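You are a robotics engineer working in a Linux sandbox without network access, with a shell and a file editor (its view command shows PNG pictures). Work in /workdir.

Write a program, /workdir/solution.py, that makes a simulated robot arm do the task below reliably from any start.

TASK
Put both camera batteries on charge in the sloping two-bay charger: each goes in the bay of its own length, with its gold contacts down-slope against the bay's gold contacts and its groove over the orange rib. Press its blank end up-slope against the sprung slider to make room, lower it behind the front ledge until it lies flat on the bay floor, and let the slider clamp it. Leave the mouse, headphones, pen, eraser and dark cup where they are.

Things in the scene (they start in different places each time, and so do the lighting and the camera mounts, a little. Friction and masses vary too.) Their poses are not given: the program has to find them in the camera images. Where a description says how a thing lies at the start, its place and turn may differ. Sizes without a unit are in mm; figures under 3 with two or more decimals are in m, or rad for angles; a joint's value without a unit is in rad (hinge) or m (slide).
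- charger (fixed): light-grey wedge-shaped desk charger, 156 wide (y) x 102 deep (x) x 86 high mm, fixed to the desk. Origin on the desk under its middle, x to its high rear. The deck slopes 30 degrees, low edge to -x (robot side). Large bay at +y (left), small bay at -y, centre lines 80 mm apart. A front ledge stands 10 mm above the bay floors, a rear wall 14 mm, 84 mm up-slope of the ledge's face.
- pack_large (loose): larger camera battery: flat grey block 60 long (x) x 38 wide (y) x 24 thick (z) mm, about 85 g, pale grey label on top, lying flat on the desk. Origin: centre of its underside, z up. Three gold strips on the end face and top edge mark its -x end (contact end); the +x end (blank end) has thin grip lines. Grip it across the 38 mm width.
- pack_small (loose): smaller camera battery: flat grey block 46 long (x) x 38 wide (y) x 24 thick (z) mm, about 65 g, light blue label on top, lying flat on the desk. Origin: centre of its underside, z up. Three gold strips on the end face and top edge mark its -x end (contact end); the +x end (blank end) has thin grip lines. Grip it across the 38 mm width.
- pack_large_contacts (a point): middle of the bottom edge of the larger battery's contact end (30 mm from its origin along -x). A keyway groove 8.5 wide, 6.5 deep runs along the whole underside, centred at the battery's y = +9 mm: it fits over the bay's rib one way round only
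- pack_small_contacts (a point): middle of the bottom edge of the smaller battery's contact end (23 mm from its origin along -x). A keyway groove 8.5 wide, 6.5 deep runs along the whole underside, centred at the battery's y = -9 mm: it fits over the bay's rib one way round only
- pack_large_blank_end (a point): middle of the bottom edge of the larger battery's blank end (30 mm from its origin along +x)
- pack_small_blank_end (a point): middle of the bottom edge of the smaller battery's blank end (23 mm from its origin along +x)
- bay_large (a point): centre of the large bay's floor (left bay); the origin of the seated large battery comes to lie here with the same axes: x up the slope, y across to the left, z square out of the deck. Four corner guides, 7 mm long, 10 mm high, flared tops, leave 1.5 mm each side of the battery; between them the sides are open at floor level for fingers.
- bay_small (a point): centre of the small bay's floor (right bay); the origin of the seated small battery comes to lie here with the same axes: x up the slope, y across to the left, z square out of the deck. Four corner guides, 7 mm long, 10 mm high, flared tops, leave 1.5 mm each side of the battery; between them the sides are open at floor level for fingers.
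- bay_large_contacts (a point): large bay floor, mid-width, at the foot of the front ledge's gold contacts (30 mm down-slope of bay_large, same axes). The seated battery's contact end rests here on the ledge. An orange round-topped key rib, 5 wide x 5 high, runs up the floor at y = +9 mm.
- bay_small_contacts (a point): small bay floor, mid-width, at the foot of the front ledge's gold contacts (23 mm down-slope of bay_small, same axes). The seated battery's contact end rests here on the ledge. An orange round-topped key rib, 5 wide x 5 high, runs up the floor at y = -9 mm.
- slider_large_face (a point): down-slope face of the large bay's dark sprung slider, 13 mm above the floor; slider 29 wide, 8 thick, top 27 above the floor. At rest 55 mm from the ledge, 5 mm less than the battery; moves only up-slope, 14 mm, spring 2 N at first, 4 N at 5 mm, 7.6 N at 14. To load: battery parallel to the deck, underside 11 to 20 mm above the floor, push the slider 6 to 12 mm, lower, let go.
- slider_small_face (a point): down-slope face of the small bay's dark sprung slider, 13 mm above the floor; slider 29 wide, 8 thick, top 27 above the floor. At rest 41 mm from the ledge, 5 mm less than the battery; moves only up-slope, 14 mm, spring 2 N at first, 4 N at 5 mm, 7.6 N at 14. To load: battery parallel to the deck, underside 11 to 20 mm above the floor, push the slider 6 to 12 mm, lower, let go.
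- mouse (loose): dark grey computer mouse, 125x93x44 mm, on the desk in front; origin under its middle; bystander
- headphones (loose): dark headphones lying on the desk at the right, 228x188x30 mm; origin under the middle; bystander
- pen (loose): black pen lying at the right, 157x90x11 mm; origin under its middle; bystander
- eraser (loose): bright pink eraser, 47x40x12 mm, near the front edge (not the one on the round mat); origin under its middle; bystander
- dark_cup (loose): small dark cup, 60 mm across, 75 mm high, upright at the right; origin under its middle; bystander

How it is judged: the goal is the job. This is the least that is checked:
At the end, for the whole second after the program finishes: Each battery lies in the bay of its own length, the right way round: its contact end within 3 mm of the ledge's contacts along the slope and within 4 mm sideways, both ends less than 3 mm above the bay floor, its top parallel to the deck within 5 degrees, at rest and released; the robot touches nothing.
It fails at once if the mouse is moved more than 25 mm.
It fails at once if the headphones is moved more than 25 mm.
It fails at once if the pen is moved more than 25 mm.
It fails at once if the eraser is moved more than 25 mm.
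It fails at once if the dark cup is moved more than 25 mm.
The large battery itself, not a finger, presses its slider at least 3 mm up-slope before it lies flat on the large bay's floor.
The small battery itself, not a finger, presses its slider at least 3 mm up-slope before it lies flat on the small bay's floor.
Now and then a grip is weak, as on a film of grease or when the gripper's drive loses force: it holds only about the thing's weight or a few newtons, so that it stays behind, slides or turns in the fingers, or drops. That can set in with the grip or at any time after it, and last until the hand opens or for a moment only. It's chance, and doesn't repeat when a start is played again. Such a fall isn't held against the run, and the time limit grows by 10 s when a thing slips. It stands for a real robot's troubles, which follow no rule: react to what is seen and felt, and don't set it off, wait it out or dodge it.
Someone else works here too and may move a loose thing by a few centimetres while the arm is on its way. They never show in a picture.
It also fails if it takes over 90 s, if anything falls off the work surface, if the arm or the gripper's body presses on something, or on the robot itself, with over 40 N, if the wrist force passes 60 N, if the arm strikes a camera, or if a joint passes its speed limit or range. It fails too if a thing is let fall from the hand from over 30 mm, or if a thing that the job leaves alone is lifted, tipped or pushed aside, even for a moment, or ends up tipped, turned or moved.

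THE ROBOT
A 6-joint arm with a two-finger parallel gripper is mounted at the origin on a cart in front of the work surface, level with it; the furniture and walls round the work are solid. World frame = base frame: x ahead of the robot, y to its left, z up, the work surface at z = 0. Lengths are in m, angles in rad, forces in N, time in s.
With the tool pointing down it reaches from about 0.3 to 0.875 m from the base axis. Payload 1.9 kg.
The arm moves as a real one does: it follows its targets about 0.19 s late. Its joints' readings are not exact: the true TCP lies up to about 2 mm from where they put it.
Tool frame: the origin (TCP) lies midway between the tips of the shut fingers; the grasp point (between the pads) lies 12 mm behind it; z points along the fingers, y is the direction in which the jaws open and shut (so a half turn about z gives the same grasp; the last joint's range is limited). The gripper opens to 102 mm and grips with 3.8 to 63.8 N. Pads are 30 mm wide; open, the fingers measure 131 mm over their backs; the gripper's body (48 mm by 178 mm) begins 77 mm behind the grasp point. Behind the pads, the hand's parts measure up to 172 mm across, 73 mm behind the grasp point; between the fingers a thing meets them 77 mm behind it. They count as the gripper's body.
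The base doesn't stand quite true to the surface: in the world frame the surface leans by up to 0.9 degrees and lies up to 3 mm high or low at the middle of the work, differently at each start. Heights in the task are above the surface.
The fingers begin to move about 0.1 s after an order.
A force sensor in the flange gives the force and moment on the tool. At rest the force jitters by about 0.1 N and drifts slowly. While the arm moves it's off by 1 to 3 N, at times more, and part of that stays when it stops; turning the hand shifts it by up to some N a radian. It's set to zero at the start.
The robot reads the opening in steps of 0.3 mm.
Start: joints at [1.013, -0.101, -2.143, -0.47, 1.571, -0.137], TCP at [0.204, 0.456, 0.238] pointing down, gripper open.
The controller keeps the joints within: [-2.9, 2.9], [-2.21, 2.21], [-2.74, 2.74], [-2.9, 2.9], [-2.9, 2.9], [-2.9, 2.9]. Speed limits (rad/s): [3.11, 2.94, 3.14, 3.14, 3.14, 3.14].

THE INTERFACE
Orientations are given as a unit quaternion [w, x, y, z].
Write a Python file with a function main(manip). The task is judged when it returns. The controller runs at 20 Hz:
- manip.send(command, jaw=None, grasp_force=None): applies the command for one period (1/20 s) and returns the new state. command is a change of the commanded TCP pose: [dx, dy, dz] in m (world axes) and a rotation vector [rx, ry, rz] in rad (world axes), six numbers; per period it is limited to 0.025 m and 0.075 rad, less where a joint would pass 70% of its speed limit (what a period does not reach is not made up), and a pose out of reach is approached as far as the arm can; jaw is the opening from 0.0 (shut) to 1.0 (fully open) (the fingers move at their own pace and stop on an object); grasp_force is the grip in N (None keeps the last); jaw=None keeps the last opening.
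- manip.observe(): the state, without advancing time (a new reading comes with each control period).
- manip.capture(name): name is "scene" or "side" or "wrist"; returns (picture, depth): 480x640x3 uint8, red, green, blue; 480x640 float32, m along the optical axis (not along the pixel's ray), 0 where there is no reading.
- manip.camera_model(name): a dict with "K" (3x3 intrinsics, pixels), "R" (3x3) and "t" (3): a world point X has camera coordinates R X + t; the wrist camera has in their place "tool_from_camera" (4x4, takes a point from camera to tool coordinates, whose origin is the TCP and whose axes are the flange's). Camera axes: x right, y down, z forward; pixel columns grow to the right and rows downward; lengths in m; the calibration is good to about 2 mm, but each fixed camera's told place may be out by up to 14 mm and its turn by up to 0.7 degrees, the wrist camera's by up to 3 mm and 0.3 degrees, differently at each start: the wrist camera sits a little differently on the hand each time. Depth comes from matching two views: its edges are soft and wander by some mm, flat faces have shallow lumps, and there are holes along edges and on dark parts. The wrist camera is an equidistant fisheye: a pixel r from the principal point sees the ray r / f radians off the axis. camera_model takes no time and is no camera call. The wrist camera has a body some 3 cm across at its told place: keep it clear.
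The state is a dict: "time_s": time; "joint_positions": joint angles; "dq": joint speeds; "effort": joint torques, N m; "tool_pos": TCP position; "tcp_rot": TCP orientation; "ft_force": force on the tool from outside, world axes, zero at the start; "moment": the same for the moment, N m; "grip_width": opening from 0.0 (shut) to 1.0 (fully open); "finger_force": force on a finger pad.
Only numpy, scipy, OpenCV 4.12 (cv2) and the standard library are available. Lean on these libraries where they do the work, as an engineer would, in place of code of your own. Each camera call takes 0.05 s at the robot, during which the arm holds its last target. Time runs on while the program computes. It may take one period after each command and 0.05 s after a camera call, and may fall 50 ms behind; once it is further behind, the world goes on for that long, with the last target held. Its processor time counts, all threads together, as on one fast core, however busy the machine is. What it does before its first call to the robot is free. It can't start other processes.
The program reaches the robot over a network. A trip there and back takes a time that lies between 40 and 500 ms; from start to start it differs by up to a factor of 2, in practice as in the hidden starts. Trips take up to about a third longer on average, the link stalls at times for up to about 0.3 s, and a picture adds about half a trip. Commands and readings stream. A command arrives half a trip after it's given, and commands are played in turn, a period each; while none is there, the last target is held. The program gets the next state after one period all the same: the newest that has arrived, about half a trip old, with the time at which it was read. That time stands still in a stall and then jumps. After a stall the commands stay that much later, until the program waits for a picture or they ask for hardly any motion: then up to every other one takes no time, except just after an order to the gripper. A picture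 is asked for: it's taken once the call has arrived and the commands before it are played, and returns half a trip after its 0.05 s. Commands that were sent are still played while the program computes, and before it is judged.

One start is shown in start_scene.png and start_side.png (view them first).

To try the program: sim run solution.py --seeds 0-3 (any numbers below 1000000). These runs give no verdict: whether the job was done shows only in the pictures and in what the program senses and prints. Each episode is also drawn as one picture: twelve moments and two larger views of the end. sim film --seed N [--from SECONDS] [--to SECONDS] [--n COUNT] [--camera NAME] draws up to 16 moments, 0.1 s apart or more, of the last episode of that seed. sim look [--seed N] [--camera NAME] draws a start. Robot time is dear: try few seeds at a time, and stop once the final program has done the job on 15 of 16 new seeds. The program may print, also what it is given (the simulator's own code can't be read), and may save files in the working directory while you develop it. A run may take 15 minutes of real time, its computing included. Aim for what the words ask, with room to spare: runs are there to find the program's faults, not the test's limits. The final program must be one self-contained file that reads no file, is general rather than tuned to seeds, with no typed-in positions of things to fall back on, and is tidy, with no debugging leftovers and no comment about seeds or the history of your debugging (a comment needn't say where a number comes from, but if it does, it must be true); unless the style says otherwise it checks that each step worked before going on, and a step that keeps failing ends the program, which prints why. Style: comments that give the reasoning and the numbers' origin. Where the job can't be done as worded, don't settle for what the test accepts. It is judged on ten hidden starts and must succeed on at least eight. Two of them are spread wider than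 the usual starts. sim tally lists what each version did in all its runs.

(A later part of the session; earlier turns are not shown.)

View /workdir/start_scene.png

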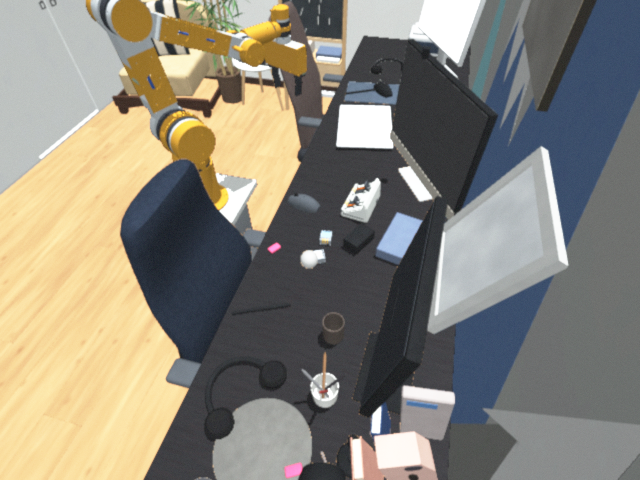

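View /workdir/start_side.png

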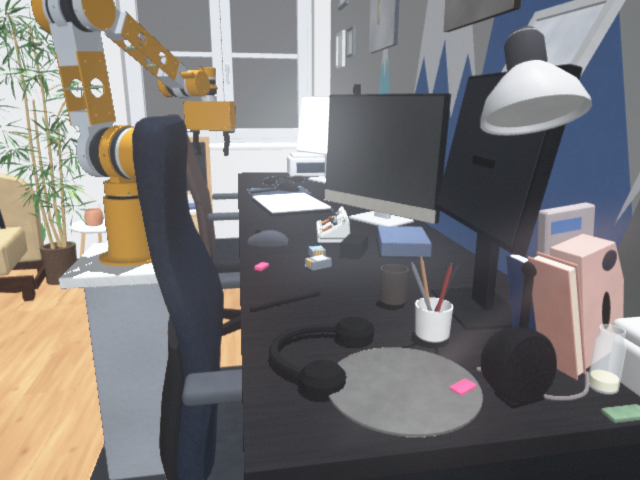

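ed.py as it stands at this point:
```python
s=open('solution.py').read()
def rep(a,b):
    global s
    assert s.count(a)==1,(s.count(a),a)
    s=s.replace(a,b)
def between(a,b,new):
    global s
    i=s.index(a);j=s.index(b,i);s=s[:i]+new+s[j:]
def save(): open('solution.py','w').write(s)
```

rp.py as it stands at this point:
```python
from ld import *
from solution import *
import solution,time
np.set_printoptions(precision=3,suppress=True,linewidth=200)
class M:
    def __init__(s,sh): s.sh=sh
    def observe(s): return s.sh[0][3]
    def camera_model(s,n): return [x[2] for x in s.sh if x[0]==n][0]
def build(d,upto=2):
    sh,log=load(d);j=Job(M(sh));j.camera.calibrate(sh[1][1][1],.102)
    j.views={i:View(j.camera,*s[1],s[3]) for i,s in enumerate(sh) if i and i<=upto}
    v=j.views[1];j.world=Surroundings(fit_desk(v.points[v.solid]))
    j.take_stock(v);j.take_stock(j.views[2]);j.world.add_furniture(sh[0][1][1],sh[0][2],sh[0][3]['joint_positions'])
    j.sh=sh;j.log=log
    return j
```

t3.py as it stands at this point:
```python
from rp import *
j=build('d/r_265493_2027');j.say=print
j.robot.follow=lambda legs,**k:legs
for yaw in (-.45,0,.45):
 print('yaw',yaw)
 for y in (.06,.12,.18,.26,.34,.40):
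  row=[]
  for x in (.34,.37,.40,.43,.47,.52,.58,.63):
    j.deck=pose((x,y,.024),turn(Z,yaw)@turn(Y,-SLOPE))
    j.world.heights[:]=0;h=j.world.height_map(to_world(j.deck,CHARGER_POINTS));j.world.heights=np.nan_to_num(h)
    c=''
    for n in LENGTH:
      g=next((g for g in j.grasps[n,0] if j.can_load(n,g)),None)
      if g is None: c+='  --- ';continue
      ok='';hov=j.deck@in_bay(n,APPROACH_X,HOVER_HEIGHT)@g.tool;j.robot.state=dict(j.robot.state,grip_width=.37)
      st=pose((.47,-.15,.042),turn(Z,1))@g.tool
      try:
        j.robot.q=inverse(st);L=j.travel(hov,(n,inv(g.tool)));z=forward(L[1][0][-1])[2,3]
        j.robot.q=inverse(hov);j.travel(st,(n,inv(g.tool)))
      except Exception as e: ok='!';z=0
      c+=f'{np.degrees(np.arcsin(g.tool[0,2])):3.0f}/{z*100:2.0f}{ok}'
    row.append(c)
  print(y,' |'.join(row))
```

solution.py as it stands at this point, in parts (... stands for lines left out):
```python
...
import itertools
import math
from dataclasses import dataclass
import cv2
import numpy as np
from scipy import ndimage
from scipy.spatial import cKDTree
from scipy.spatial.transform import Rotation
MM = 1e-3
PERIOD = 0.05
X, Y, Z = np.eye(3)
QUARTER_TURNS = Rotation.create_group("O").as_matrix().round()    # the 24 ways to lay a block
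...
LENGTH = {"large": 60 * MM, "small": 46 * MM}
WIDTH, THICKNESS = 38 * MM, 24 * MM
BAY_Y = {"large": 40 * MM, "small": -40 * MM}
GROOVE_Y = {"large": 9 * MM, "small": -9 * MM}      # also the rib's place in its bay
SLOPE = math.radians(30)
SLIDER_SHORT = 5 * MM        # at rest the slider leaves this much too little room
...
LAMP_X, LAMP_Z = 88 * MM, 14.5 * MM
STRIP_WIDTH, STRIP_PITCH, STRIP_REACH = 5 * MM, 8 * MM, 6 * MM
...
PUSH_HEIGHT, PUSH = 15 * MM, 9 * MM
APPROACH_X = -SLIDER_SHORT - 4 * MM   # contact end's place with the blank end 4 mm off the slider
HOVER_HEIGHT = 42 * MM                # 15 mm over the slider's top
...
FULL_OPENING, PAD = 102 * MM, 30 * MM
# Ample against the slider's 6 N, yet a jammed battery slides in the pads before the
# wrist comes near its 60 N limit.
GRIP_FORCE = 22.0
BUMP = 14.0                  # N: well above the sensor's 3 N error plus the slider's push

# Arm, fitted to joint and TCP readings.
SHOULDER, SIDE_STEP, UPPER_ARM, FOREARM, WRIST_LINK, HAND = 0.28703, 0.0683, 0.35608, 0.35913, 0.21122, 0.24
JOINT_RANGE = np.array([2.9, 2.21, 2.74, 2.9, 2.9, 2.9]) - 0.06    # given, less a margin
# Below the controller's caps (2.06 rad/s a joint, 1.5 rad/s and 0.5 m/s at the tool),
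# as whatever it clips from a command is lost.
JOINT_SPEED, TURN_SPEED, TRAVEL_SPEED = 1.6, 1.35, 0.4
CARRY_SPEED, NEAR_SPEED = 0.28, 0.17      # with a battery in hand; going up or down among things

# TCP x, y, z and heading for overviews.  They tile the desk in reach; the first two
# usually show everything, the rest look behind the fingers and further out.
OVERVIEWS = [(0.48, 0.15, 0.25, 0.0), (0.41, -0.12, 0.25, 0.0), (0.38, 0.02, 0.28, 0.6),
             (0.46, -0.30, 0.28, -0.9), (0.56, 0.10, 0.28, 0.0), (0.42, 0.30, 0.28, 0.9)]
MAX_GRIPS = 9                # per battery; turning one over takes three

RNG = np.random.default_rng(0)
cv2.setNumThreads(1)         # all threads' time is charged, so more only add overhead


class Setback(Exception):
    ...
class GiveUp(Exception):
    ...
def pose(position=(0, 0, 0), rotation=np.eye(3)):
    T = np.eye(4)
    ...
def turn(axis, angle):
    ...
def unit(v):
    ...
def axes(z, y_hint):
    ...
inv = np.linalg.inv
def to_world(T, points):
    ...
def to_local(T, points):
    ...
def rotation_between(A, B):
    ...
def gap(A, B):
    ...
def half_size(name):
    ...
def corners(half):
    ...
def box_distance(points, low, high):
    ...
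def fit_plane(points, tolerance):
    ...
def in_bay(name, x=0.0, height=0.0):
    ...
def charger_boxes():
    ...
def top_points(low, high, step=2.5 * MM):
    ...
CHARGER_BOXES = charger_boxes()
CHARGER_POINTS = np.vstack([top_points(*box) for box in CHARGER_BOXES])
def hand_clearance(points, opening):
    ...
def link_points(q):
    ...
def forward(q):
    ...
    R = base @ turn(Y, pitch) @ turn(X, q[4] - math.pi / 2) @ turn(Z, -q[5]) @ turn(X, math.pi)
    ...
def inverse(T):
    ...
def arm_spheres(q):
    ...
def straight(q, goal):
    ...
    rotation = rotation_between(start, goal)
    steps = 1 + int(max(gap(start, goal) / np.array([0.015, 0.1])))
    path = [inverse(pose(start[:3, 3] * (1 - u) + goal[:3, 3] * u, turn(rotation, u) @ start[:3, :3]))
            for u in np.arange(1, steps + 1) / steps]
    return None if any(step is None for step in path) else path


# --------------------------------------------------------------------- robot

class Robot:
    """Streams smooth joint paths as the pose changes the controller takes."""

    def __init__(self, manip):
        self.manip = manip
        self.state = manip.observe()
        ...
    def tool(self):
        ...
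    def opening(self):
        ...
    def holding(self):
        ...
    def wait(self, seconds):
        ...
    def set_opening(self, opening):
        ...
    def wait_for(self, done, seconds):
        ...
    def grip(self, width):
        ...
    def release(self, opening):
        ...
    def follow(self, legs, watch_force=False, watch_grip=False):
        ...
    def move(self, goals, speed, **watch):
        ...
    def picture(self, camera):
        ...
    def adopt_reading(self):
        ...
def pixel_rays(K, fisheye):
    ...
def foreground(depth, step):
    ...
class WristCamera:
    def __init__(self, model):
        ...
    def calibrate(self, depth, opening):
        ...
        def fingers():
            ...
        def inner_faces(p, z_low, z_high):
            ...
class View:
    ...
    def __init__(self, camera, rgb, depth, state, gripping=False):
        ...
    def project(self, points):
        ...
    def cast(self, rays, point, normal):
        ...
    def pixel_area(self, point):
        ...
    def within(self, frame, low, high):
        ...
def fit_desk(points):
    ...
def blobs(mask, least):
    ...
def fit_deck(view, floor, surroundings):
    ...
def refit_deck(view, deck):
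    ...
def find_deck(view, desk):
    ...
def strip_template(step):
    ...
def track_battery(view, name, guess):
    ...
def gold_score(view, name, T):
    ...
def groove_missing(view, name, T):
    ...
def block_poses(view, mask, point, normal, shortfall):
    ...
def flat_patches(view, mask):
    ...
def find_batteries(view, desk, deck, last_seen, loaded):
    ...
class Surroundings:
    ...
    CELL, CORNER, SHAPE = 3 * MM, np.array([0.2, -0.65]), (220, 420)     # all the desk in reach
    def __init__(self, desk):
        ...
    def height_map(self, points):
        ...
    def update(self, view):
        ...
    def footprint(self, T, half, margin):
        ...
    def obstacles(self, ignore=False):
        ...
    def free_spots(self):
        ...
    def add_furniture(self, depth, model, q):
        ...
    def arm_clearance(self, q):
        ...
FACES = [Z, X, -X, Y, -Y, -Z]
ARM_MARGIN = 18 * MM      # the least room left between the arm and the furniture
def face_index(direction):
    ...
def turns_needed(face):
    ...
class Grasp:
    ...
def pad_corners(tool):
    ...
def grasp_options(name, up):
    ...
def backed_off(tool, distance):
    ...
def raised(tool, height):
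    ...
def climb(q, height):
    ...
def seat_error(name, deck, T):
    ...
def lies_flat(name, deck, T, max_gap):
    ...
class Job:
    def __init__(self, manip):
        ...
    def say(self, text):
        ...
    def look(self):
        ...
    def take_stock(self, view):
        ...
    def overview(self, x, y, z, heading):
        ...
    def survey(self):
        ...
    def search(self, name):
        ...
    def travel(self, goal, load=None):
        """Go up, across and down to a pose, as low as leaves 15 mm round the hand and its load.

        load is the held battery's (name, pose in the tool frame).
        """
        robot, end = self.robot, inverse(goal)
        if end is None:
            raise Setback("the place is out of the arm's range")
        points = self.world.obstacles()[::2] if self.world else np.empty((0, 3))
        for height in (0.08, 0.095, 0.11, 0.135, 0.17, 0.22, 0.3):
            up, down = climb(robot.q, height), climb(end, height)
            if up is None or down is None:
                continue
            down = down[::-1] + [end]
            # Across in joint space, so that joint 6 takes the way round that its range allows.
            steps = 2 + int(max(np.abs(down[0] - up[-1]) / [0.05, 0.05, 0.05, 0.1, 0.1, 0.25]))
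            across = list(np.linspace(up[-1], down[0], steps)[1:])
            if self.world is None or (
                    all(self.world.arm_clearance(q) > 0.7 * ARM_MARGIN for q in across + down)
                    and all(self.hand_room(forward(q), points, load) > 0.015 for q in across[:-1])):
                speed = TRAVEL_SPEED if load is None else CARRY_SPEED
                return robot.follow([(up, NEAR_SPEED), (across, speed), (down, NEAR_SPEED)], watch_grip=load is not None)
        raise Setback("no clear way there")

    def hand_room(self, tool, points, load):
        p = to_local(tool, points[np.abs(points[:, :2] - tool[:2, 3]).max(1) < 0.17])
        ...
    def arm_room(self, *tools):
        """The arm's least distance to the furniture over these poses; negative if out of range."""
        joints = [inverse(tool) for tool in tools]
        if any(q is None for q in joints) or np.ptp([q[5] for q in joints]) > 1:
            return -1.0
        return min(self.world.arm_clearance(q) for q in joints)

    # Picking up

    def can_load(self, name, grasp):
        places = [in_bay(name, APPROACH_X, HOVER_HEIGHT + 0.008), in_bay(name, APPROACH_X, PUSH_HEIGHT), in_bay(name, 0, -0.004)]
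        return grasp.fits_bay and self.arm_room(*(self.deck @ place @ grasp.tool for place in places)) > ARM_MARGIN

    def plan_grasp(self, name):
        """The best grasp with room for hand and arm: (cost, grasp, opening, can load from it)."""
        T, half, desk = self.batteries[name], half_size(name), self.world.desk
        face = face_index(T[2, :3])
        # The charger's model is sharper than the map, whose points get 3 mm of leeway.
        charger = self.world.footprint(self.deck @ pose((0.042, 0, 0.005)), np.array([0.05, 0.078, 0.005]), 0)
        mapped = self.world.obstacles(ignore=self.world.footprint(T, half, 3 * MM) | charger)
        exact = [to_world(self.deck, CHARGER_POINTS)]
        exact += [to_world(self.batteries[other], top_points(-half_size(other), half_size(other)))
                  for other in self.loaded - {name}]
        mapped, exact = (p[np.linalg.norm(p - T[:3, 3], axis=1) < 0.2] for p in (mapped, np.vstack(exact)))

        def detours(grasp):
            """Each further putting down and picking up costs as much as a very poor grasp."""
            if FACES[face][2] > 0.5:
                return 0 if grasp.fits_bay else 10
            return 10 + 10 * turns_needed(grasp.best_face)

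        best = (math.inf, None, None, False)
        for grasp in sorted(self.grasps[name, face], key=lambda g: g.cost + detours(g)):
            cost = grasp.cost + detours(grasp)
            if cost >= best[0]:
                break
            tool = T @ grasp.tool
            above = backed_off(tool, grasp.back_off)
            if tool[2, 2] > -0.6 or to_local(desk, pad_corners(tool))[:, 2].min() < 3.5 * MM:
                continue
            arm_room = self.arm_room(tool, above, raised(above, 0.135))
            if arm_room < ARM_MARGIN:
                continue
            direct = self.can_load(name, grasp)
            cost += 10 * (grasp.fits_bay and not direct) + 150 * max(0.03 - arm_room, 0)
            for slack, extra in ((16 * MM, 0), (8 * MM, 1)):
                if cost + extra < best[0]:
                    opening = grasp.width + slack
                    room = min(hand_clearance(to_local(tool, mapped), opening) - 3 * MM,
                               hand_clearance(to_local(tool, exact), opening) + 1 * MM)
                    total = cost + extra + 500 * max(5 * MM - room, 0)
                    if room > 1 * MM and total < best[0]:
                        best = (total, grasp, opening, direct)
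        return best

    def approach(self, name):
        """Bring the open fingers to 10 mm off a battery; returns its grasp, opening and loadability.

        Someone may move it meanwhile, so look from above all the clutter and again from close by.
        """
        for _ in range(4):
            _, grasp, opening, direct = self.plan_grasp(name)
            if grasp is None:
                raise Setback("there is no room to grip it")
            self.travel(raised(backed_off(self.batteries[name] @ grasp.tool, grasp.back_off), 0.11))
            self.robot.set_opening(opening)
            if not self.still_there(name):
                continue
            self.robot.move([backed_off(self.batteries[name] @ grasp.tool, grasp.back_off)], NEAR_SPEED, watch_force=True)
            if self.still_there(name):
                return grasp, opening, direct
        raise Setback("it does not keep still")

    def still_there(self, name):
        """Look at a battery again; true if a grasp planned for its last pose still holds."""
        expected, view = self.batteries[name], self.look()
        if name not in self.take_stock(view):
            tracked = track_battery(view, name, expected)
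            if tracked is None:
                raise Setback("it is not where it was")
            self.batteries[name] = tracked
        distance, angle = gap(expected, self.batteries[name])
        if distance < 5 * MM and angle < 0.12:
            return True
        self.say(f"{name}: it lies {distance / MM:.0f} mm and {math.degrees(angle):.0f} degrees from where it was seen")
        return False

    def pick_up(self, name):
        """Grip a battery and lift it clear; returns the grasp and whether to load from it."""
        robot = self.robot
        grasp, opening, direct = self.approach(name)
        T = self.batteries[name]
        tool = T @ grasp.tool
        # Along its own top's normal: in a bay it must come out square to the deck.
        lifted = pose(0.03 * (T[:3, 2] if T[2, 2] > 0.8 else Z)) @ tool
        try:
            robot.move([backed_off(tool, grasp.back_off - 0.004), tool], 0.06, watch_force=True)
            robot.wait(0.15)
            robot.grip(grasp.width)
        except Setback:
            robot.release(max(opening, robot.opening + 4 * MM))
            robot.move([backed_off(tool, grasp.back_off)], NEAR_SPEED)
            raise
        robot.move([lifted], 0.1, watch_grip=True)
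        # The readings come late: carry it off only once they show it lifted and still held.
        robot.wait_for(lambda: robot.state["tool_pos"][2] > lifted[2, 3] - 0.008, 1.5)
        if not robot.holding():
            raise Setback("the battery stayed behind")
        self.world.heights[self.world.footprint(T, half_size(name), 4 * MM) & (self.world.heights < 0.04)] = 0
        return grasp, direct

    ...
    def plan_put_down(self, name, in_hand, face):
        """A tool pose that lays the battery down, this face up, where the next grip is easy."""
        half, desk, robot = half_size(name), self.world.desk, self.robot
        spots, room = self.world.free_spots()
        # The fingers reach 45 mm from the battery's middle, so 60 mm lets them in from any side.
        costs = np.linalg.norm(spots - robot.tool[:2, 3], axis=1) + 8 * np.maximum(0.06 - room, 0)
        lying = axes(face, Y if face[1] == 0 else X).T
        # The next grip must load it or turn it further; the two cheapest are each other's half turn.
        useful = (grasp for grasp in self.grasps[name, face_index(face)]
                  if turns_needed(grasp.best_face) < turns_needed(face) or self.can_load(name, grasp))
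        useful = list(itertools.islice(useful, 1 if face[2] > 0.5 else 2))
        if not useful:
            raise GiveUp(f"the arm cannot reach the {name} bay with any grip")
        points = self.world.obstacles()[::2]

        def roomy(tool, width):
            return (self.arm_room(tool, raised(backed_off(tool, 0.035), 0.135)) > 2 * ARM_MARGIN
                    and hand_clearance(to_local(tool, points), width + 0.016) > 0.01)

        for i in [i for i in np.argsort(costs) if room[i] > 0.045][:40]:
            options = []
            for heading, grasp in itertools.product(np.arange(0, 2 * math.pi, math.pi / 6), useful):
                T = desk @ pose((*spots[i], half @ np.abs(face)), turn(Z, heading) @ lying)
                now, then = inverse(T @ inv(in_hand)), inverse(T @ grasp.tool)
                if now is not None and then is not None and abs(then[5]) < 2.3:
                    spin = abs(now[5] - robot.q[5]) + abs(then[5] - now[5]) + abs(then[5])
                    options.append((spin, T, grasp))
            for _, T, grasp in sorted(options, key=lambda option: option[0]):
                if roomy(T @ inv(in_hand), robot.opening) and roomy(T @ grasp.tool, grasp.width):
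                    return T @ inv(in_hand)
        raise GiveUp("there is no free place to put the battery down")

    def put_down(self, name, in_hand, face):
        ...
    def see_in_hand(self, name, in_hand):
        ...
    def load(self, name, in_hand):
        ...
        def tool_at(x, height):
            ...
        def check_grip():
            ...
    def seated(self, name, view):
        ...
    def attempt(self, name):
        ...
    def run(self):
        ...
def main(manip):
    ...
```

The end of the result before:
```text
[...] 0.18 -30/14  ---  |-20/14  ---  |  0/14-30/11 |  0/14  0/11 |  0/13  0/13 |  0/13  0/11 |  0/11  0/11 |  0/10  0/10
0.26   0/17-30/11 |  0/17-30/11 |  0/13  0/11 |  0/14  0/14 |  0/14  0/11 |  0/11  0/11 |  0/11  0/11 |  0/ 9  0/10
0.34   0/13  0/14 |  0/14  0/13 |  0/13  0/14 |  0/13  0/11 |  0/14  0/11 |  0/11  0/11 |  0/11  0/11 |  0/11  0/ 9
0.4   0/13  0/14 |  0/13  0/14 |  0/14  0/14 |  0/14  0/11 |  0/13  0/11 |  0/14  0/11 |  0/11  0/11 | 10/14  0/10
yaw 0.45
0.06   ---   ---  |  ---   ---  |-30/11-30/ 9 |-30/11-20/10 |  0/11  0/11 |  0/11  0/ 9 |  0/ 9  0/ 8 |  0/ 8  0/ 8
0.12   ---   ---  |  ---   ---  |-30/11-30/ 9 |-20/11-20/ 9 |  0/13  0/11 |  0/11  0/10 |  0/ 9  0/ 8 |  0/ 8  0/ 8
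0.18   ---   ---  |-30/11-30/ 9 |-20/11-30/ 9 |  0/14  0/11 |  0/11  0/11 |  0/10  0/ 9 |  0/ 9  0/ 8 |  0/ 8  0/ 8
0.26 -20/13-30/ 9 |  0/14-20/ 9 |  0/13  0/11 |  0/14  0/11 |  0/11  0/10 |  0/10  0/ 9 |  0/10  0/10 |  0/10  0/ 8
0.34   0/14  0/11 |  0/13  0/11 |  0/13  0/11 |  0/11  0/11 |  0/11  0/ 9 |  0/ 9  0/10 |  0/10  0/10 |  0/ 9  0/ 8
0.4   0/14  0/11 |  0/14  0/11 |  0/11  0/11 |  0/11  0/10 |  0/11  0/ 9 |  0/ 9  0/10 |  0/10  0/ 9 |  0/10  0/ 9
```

```bash
cd /workdir; python3 - <<'E'
from ed import *
rep("2.9]) - 0.06 ","2.9]) - 0.05 ")
between("    def can_load","    def plan_grasp",'''    def can_load(self, name, grasp):
        """Whether the arm can do the loading, and get to it from above, with this grasp."""
        if not grasp.fits_bay:
            return False
        places = [in_bay(name, APPROACH_X, HOVER_HEIGHT + 0.005), in_bay(name, APPROACH_X, PUSH_HEIGHT), in_bay(name, 0, -0.004)]
        tools = [self.deck @ place @ grasp.tool for place in places]
        return self.arm_room(*tools) > ARM_MARGIN and climb(inverse(tools[0]), 0.135) is not None

''')
between("    def approach","    def pick_up",'''    def approach(self, name):
        """Bring the open fingers to 10 mm off a battery; returns its grasp, opening and loadability.

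        Someone may move things meanwhile, so the plan is made anew from a look above all
        the clutter, and checked from close by.
        """
        def plan():
            _, grasp, opening, direct = self.plan_grasp(name)
            if grasp is None:
                raise Setback("there is no room to grip it")
            return backed_off(self.batteries[name] @ grasp.tool, grasp.back_off), (grasp, opening, direct)

        for _ in range(4):
            self.travel(raised(plan()[0], LOOK_HEIGHT))
            self.look_again(name)
            near, choice = plan()
            distance, angle = gap(self.robot.tool, raised(near, LOOK_HEIGHT))
            if distance > 0.04 or angle > 0.4:
                continue
            self.robot.set_opening(choice[1])
            self.robot.move([raised(near, LOOK_HEIGHT), near], NEAR_SPEED, watch_force=True)
            distance, angle = self.look_again(name)
            if distance < 5 * MM and angle < 0.12:
                return choice
        raise Setback("it does not keep still")

    def look_again(self, name):
        """Update a battery's pose; returns by how far and how much of a turn it has changed."""
        expected, view = self.batteries[name], self.look()
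        if name not in self.take_stock(view):
            tracked = track_battery(view, name, expected)
            if tracked is None:
                raise Setback("it is not where it was")
            self.batteries[name] = tracked
        return gap(expected, self.batteries[name])

''')
rep("MAX_GRIPS = 9 ","LOOK_HEIGHT = 0.11           # fingertips over the tallest thing among the batteries, the 86 mm charger\nMAX_GRIPS = 9 ")
save()
E
cat > t4.py <<'E'
from rp import *
j=build('d/r_265493_2029');j.say=print
j.robot.follow=lambda legs,**k:legs
h=j.world.heights;h[(j.world.places[...,1]<0.04)&(j.world.places[...,0]>.3)&(j.world.places[...,0]<.68)]=0
q0=inverse(pose((.41,-.12,.25),turn(X,np.pi)));tm=0
for y in (-.1,-.2,-.26,-.32,-.38,-.44):
  row=[]
  for x in (.34,.38,.42,.46,.52,.6):
    c=''
    for yaw in np.arange(0,6.28,np.pi/4):
      j.batteries={'small':j.world.desk@pose((x,y,.012),turn(Z,yaw))}
      t=time.time();cost,g,o,d=j.plan_grasp('small');tm=max(tm,time.time()-t)
      if g is None: c+='X';continue
      try:
        j.robot.q=q0;j.robot.state=dict(j.robot.state,grip_width=1.);T=j.batteries['small']
        j.travel(raised(backed_off(T@g.tool,g.back_off),.11));j.robot.q=inverse(pose(.03*Z)@T@g.tool);j.robot.state=dict(j.robot.state,grip_width=g.width/.102)
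        j.travel(j.deck@in_bay('small',APPROACH_X,HOVER_HEIGHT)@g.tool if d else pose(.03*Z)@j.plan_put_down('small',inv(g.tool),g.best_face),('small',inv(g.tool)))
        c+='.' if d else 'r'
      except Exception as e: c+='!'
    row.append(c)
  print(y,' '.join(row))
print(tm)
E
python3 t4.py; python3 t3.py | cut -c1-75 | head -14
```

```text
-0.1 .!r!rr.. ........ ........ ........ ........ ........
-0.2 ...r.... ...r..rr ...r.rr. ...r.... ........ ........
-0.26 .r.!.... ..!!!!!. ..rrrrr. ...rrrr. ...r.... ...r....
-0.32 !!!!!!!! .!!!!!!. ..!!!!!. ..rrrrr. ...r.... ...r....
-0.38 !!!!!!!! .!!!!!!. ..!!!!!. ..rrrrr. ...r.... ...r....
-0.44 !!!!!!!! .!!!!!!. ..!!!!!. ..rrrrr. ...r.... ...r....
0.432481050491333
yaw -0.45
0.06   ---   ---  |-30/13  ---  |-20/14  ---  |  0/17-30/14 |  0/13  0/13 |
0.12 -30/13  ---  |-20/13  ---  |  0/17  ---  |  0/17-30/13 |  0/14  0/17 |
0.18 -10/14  ---  |  0/17  ---  |  0/14-30/13 |  0/14  0/14 |  0/14  0/14 |
0.26   0/13-30/14 |  0/14-10/13 |  0/14  0/17 |  0/13  0/13 |  0/13  0/14 |
0.34   0/13  0/13 |  0/13  0/17 |  0/13  0/14 |  0/13  0/13 |  0/13  0/13 |
0.4   0/13  0/14 |  0/13  0/14 |  0/14  0/13 |  0/14  0/13 |  0/14  0/13 | 
yaw 0
0.06   ---   ---  |  ---   ---  |-30/14-30/11 |-20/14-30/11 |  0/14  0/14 |
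0.12   ---   ---  |-30/14  ---  |-20/13-30/11 |  0/13-30/11 |  0/14  0/14 |
0.18 -30/14  ---  |-20/14  ---  |  0/17-30/11 |  0/14-10/11 |  0/13  0/13 |
0.26   0/17-30/11 |  0/17-20/11 |  0/13  0/14 |  0/14  0/14 |  0/14  0/11 |
0.34   0/13  0/14 |  0/14  0/13 |  0/13  0/14 |  0/13  0/11 |  0/14  0/11 |
0.4   0/13  0/14 |  0/13  0/14 |  0/14  0/14 |  0/14  0/11 |  0/13  0/11 |
```

```bash
cd /workdir; python3 - <<'E'
from ed import *
between('''            # Across in joint space''','''        raise Setback("no clear way there")''','''            # Across in joint space, so that joint 6 takes the way round that its range allows.
            # If that cuts the corner of some furniture, the base swings last or first instead.
            a, b = up[-1], down[0]
            for stops in ([a, b], [a, np.r_[a[0], b[1:]], b], [a, np.r_[b[0], a[1:]], b]):
                across = joint_line(stops)
                if self.world is None or (
                        all(self.world.arm_clearance(q) > 0.7 * ARM_MARGIN for q in across + down)
                        and all(self.hand_room(forward(q), points, load) > 0.015 for q in across[:-1])):
                    speed = TRAVEL_SPEED if load is None else CARRY_SPEED
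                    return robot.follow([(up, NEAR_SPEED), (across, speed), (down, NEAR_SPEED)],
                                        watch_grip=load is not None)
''')
rep('''# --------------------------------------------------------------------- robot
''','''def joint_line(stops):
    """Joint angles through the stops, in steps that move the hand some 25 mm at most."""
    return [q for a, b in zip(stops, stops[1:])
            for q in np.linspace(a, b, 2 + int(max(np.abs(b - a) / [0.05, 0.05, 0.05, 0.1, 0.1, 0.25])))[1:]]


# --------------------------------------------------------------------- robot
''')
save()
E
sed -i "s/except Exception as e: c+='!'/except Exception as e: c+='!'; E.append((x,y,round(yaw,1),str(e),g.tool[:3,2].round(2)))/; s/;tm=0/;tm=0;E=[]/" t4.py; echo "for e in E[:12]: print(e)" >> t4.py; time python3 t4.py
```

```text
-0.1 .!r!rr.. ........ ........ ........ ........ ........
-0.2 ...r.... ...r..rr ...r.rr. ...r.... ........ ........
-0.26 .r.!.... ..!!!!!. ..rrrrr. ...rrrr. ...r.... ...r....
-0.32 !!!!!!!! .!!!!!!. ..!!!!!. ..rrrrr. ...r.... ...r....
-0.38 !!!!!!!! .!!!!!!. ..!!!!!. ..rrrrr. ...r.... ...r....
-0.44 !!!!!!!! .!!!!!!. ..!!!!!. ..rrrrr. ...r.... ...r....
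0.46402621269226074
(0.34, -0.1, np.float64(0.8), "'NoneType' object is not subscriptable", array([-0.17,  0.  , -0.98]))
(0.34, -0.1, np.float64(2.4), "the place is out of the arm's range", array([ 0.17,  0.  , -0.98]))
(0.34, -0.26, np.float64(2.4), "the place is out of the arm's range", array([-0.17,  0.  , -0.98]))
(0.38, -0.26, np.float64(1.6), 'there is no free place to put the battery down', array([ 0.  ,  0.5 , -0.87]))
(0.38, -0.26, np.float64(2.4), 'there is no free place to put the battery down', array([-0.34,  0.  , -0.94]))
(0.38, -0.26, np.float64(3.1), 'there is no free place to put the battery down', array([ 0.5 ,  0.  , -0.87]))
(0.38, -0.26, np.float64(3.9), 'there is no free place to put the battery down', array([ 0.5 ,  0.  , -0.87]))
(0.38, -0.26, np.float64(4.7), 'there is no free place to put the battery down', array([ 0.  , -0.5 , -0.87]))
(0.34, -0.32, np.float64(0.0), 'there is no free place to put the battery down', array([-0.71,  0.  , -0.71]))
(0.34, -0.32, np.float64(0.8), 'there is no free place to put the battery down', array([ 0.  ,  0.71, -0.71]))
(0.34, -0.32, np.float64(1.6), 'there is no free place to put the battery down', array([-0.5 ,  0.  , -0.87]))
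(0.34, -0.32, np.float64(2.4), 'there is no free place to put the battery down', array([ 0.71,  0.  , -0.71]))

real	2m16.453s
user	2m17.584s
sys	0m0.208s
```

```bash
cd /workdir; python3 - <<'E'
from ed import *
rep('''        for i in [i for i in np.argsort(costs) if room[i] > 0.045][:40]:
            options = []
''','''        for i in np.argsort(costs):
            if room[i] < 0.045 or self.arm_room(pose((*spots[i], 0.05), turn(X, math.pi))) < 2 * ARM_MARGIN:
                continue
            options = []
''')
rep('''            arm_room = self.arm_room(tool, above, raised(above, 0.135))
''','''            arm_room = self.arm_room(tool, lifted(T, tool), above, *(raised(above, z) for z in (0.08, LOOK_HEIGHT, 0.135)))
''')
rep('''        # Along its own top's normal: in a bay it must come out square to the deck.
        lifted = pose(0.03 * (T[:3, 2] if T[2, 2] > 0.8 else Z)) @ tool
''','''        clear = lifted(T, tool)
''')
rep("robot.move([lifted], 0.1","robot.move([clear], 0.1")
rep("> lifted[2, 3] - 0.008","> clear[2, 3] - 0.008")
rep('''def climb''','''def lifted(battery, tool):
    """The tool pose 30 mm up, square to the battery's top: it may have to come out of a bay."""
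    return pose(0.03 * (battery[:3, 2] if battery[2, 2] > 0.8 else Z)) @ tool


def climb''')
rep('''        joints = [inverse(tool) for tool in tools]
        if any(q is None for q in joints) or np.ptp([q[5] for q in joints]) > 1:
            return -1.0
''','''        joints = list(itertools.takewhile(lambda q: q is not None, map(inverse, tools)))
        if len(joints) < len(tools) or np.ptp([q[5] for q in joints]) > 1:      # joint 6 must not wrap
            return -1.0
''')
save()
E
cat > t4b.py <<'E'
import solution
_j=solution.joint_line;N=[0,0]
def jl(s): N[0]=len(s); return _j(s)
solution.joint_line=jl
src=open('t4.py').read().replace("j.robot.follow=lambda legs,**k:legs","V=[]\nj.robot.follow=lambda legs,**k:V.append(N[0])").replace("(-.1,-.2,-.26,-.32,-.38,-.44)","(-.1,-.26,-.32,-.42)").replace("(.34,.38,.42,.46,.52,.6)","(.34,.38,.42,.47)")
exec(src);print(V.count(2),V.count(3))
E
time python3 t4b.py
```

```text
-0.1 ..r!rr.. ........ ........ ........
-0.26 .r.!.... ..rrrrrr ..rrrrr. ...r....
-0.32 rrrrrrrr .rrrrrr. ..rrrrr. ...rrr..
-0.42 rrrrrrrr .rrrrrr. ..rrrrr. ...rrr..
0.6252946853637695
(0.34, -0.1, np.float64(2.4), "the place is out of the arm's range", array([ 0.17,  0.  , -0.98]))
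(0.34, -0.26, np.float64(2.4), "the place is out of the arm's range", array([-0.17,  0.  , -0.98]))
221 33

real	0m34.932s
user	0m36.247s
sys	0m0.216s
```

```bash
cd /workdir; python3 - <<'E'
from ed import *
rep("self.arm_room(tool, raised(backed_off(tool, 0.035), 0.135)) > 2 * ARM_MARGIN\n","self.arm_room(*(pose(z * Z) @ tool for z in (0, 0.03, 0.08, 0.13))) > 2 * ARM_MARGIN\n")
save()
E
cat solution.py rec.py > dev.py; sim run dev.py --seeds 17,25,33,15 2>&1| cut -c1-190 | grep -v 'inhand.* d \[[- ]*0\.[0-9]* *-\?0\.[0-9]* *-\?0\.[0-9 ]*\]'
```

```text
seed 17: ran (36.91 s, 0.96 s of it while the program computed)
  peaks (forces smoothed over 0.04 s; joint_speed as a share of its limit): {'wrist_N': 8.7, 'joint_speed': 0.44}
  printed:
    d/r_274097_2291
    cal 1.0047 [-2.4 -1.5  0.2]
      3.8 s     pick large at [ 0.459 -0.112  0.015] yaw -141 up [-0.01 -0.    1.  ] cost 0.3 tips [ 0.  0. -6.] z [ 0.  0. -1.] open 54 direct True arm 0.058
      9.8 s     picked
     18.9 s  large: seated (along -0.1 mm, across -0.6 mm, height 0.4 mm, tilt 0.4 degrees)
     18.9 s     pick small at [ 0.553 -0.323  0.012] yaw -136 up [-0.01  0.01  1.  ] cost 0.5 tips [0. 0. 1.] z [ 0.  0. -1.] open 54 direct True arm 0.055
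     25.8 s     picked
     29.7 s     inhand [ 1.  -0.3  1.8] d [ 1.  -0.3  0.8] 0.1deg  bay [-6.6 -0.2 42. ] 0.1 F [ 2.9 -1.1 -0.5] lag [ 0.6 -0.1  0.3] deck [557.6 231.4  33.7] ff 22
     34.9 s  small: seated (along -0.2 mm, across -0.6 mm, height 0.4 mm, tilt 0.4 degrees)
     35.5 s  large: seated (along -0.2 mm, across -0.5 mm, height 0.4 mm, tilt 0.2 degrees)
     35.5 s  small: seated (along 0.1 mm, across -0.7 mm, height 0.4 mm, tilt 0.5 degrees)
     35.5 s  both batteries are on charge
seed 25: ran (32.77 s, 1.22 s of it while the program computed)
  peaks (forces smoothed over 0.04 s; joint_speed as a share of its limit): {'wrist_N': 10.03, 'joint_speed': 0.51}
  printed:
    d/r_274096_2292
    cal 1.0024 [ 0.3  0.1 -0.3]
      3.8 s     pick small at [ 0.451 -0.077  0.014] yaw -16 up [ 0.01 -0.    1.  ] cost 0.5 tips [0. 0. 1.] z [ 0.  0. -1.] open 54 direct True arm 0.058
      8.6 s     picked
     16.8 s  small: seated (along 0.0 mm, across -0.0 mm, height 0.7 mm, tilt 0.7 degrees)
     16.8 s     pick large at [ 0.448 -0.267  0.014] yaw 10 up [-0.  0.  1.] cost 1.5 tips [ 0.  0. -3.] z [-0.17  0.   -0.98] open 54 direct True arm 0.033
     22.0 s     picked
     30.7 s  large: seated (along -0.1 mm, across -0.6 mm, height 0.4 mm, tilt 0.5 degrees)
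     31.3 s  large: seated (along -0.0 mm, across -0.5 mm, height 0.4 mm, tilt 0.5 degrees)
     31.3 s  small: seated (along 0.2 mm, across -0.3 mm, height 0.7 mm, tilt 0.4 degrees)
     31.3 s  both batteries are on charge
seed 33: ran (39.02 s, 1.24 s of it while the program computed)
  peaks (forces smoothed over 0.04 s; joint_speed as a share of its limit): {'wrist_N': 10.2, 'joint_speed': 0.42}; upsets: ['pack_large was moved 18 mm at 4.6 s']
  printed:
    d/r_274093_2293
    cal 1.0061 [-3.3 -2.1 -1.8]
      3.8 s     pick large at [ 0.547 -0.28   0.012] yaw -47 up [-0.01 -0.01  1.  ] cost 0.3 tips [ 0.  0. -6.] z [ 0.  0. -1.] open 54 direct True arm 0.063
      8.7 s     picked
     18.4 s  large: seated (along -0.1 mm, across -0.5 mm, height 0.5 mm, tilt 0.3 degrees)
     18.4 s     pick small at [ 0.544 -0.025  0.012] yaw 151 up [0.02 0.01 1.  ] cost 0.5 tips [0. 0. 1.] z [ 0.  0. -1.] open 54 direct True arm 0.139
     26.2 s     picked
     31.7 s     inhand [ 1.  -0.3  1.8] d [ 1.  -0.3  0.8] 0.0deg  bay [-6.3 -1.5 40.9] 0.2 F [-0.7 -0.3 -0.9] lag [ 1.1 -1.  -0. ] deck [541.9 331.8  25.7] ff 22
     37.0 s  small: seated (along -0.2 mm, across -0.0 mm, height 0.6 mm, tilt 0.6 degrees)
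     37.6 s  large: seated (along -0.3 mm, across -0.5 mm, height 0.4 mm, tilt 0.0 degrees)
     37.6 s  small: seated (along -0.2 mm, across -0.3 mm, height 0.7 mm, tilt 0.8 degrees)
     37.6 s  both batteries are on charge
seed 15: ran (37.16 s, 1.19 s of it while the program computed)
  peaks (forces smoothed over 0.04 s; joint_speed as a share of its limit): {'wrist_N': 8.99, 'joint_speed': 0.44}
  printed:
    d/r_274099_2294
    cal 1.0015 [-1.4  0.7  0.6]
      3.7 s     pick large at [ 0.485 -0.178  0.01 ] yaw 119 up [0.02 0.01 1.  ] cost 0.3 tips [ 0.  0. -6.] z [ 0.  0. -1.] open 54 direct True arm 0.042
      9.9 s     picked
     15.4 s     inhand [ 1.6 -0.3 -4.6] d [ 1.6 -0.3  1.4] 0.2deg  bay [-7.8  0.8 43. ] 0.1 F [ 1.3 -2.3 -0.3] lag [ 0.2 -1.   0.5] deck [605.3 186.1  29.5] ff 22
     20.6 s  large: seated (along -0.0 mm, across -0.3 mm, height 0.5 mm, tilt 0.5 degrees)
     20.6 s     pick small at [ 0.401 -0.184  0.011] yaw -141 up [-0. -0.  1.] cost 2.0 tips [0. 0. 4.] z [ 0.17  0.   -0.98] open 54 direct True arm 0.027
     26.5 s     picked
     29.9 s     inhand [ 0.2 -0.5  4.7] d [ 0.8 -0.5  1.1] 0.0deg  bay [-5.5 -0.2 42.1] 0.2 F [ 2.  -2.6  0.7] lag [ 0.9 -0.2  0.4] deck [604.7 186.4  28.7] ff 22
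     35.1 s  small: seated (along -0.0 mm, across -0.6 mm, height 0.5 mm, tilt 0.6 degrees)
     35.7 s  large: seated (along 0.2 mm, across 0.0 mm, height 0.4 mm, tilt 0.4 degrees)
     35.7 s  small: seated (along -0.1 mm, across -0.5 mm, height 0.4 mm, tilt 0.5 degrees)
     35.7 s  both batteries are on charge
seed 15 drawn, picture: /workdir/pics/film_22_15.png
seed 17 drawn, picture: /workdir/pics/film_22_17.png
seed 25 drawn, picture: /workdir/pics/film_22_25.png
seed 33 drawn, picture: /workdir/pics/film_22_33.png
4 run
```

```bash
cd /workdir; python3 -c "
from rp import *
import glob
for d in sorted(glob.glob('d/r_27*')+glob.glob('d/r_2654*')):
  j=build(d);o=[]
  for i,s in enumerate(j.sh):
    if i<2: continue
    v=View(j.camera,*s[1],s[3],s[3]['finger_force']>1);p=to_local(j.world.desk,v.points[v.solid][::7])
    p=p[(abs(p[:,2])<.012)&(p[:,0]>.31)&(p[:,0]<.66)&(abs(p[:,1])<.45)]
    o.append(np.percentile(p[:,2],[3,50,97])*1e3)
  o=np.array(o);print(d,o[:,0].min().round(1),o[:,1].min().round(1),o[:,1].max().round(1),o[:,2].max().round(1))
"
```

```text
d/r_265492_2030 -2.4 -0.7 1.1 4.8
d/r_265493_2027 -5.6 -3.1 2.8 9.2
d/r_265493_2029 -3.5 -1.4 3.2 5.0
d/r_274093_2293 -3.0 -1.4 2.8 4.9
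d/r_274096_2292 -3.0 -0.9 3.3 4.8
d/r_274097_2291 -2.5 -0.7 1.2 2.7
d/r_274099_2294 -3.2 -0.7 1.6 4.3
```

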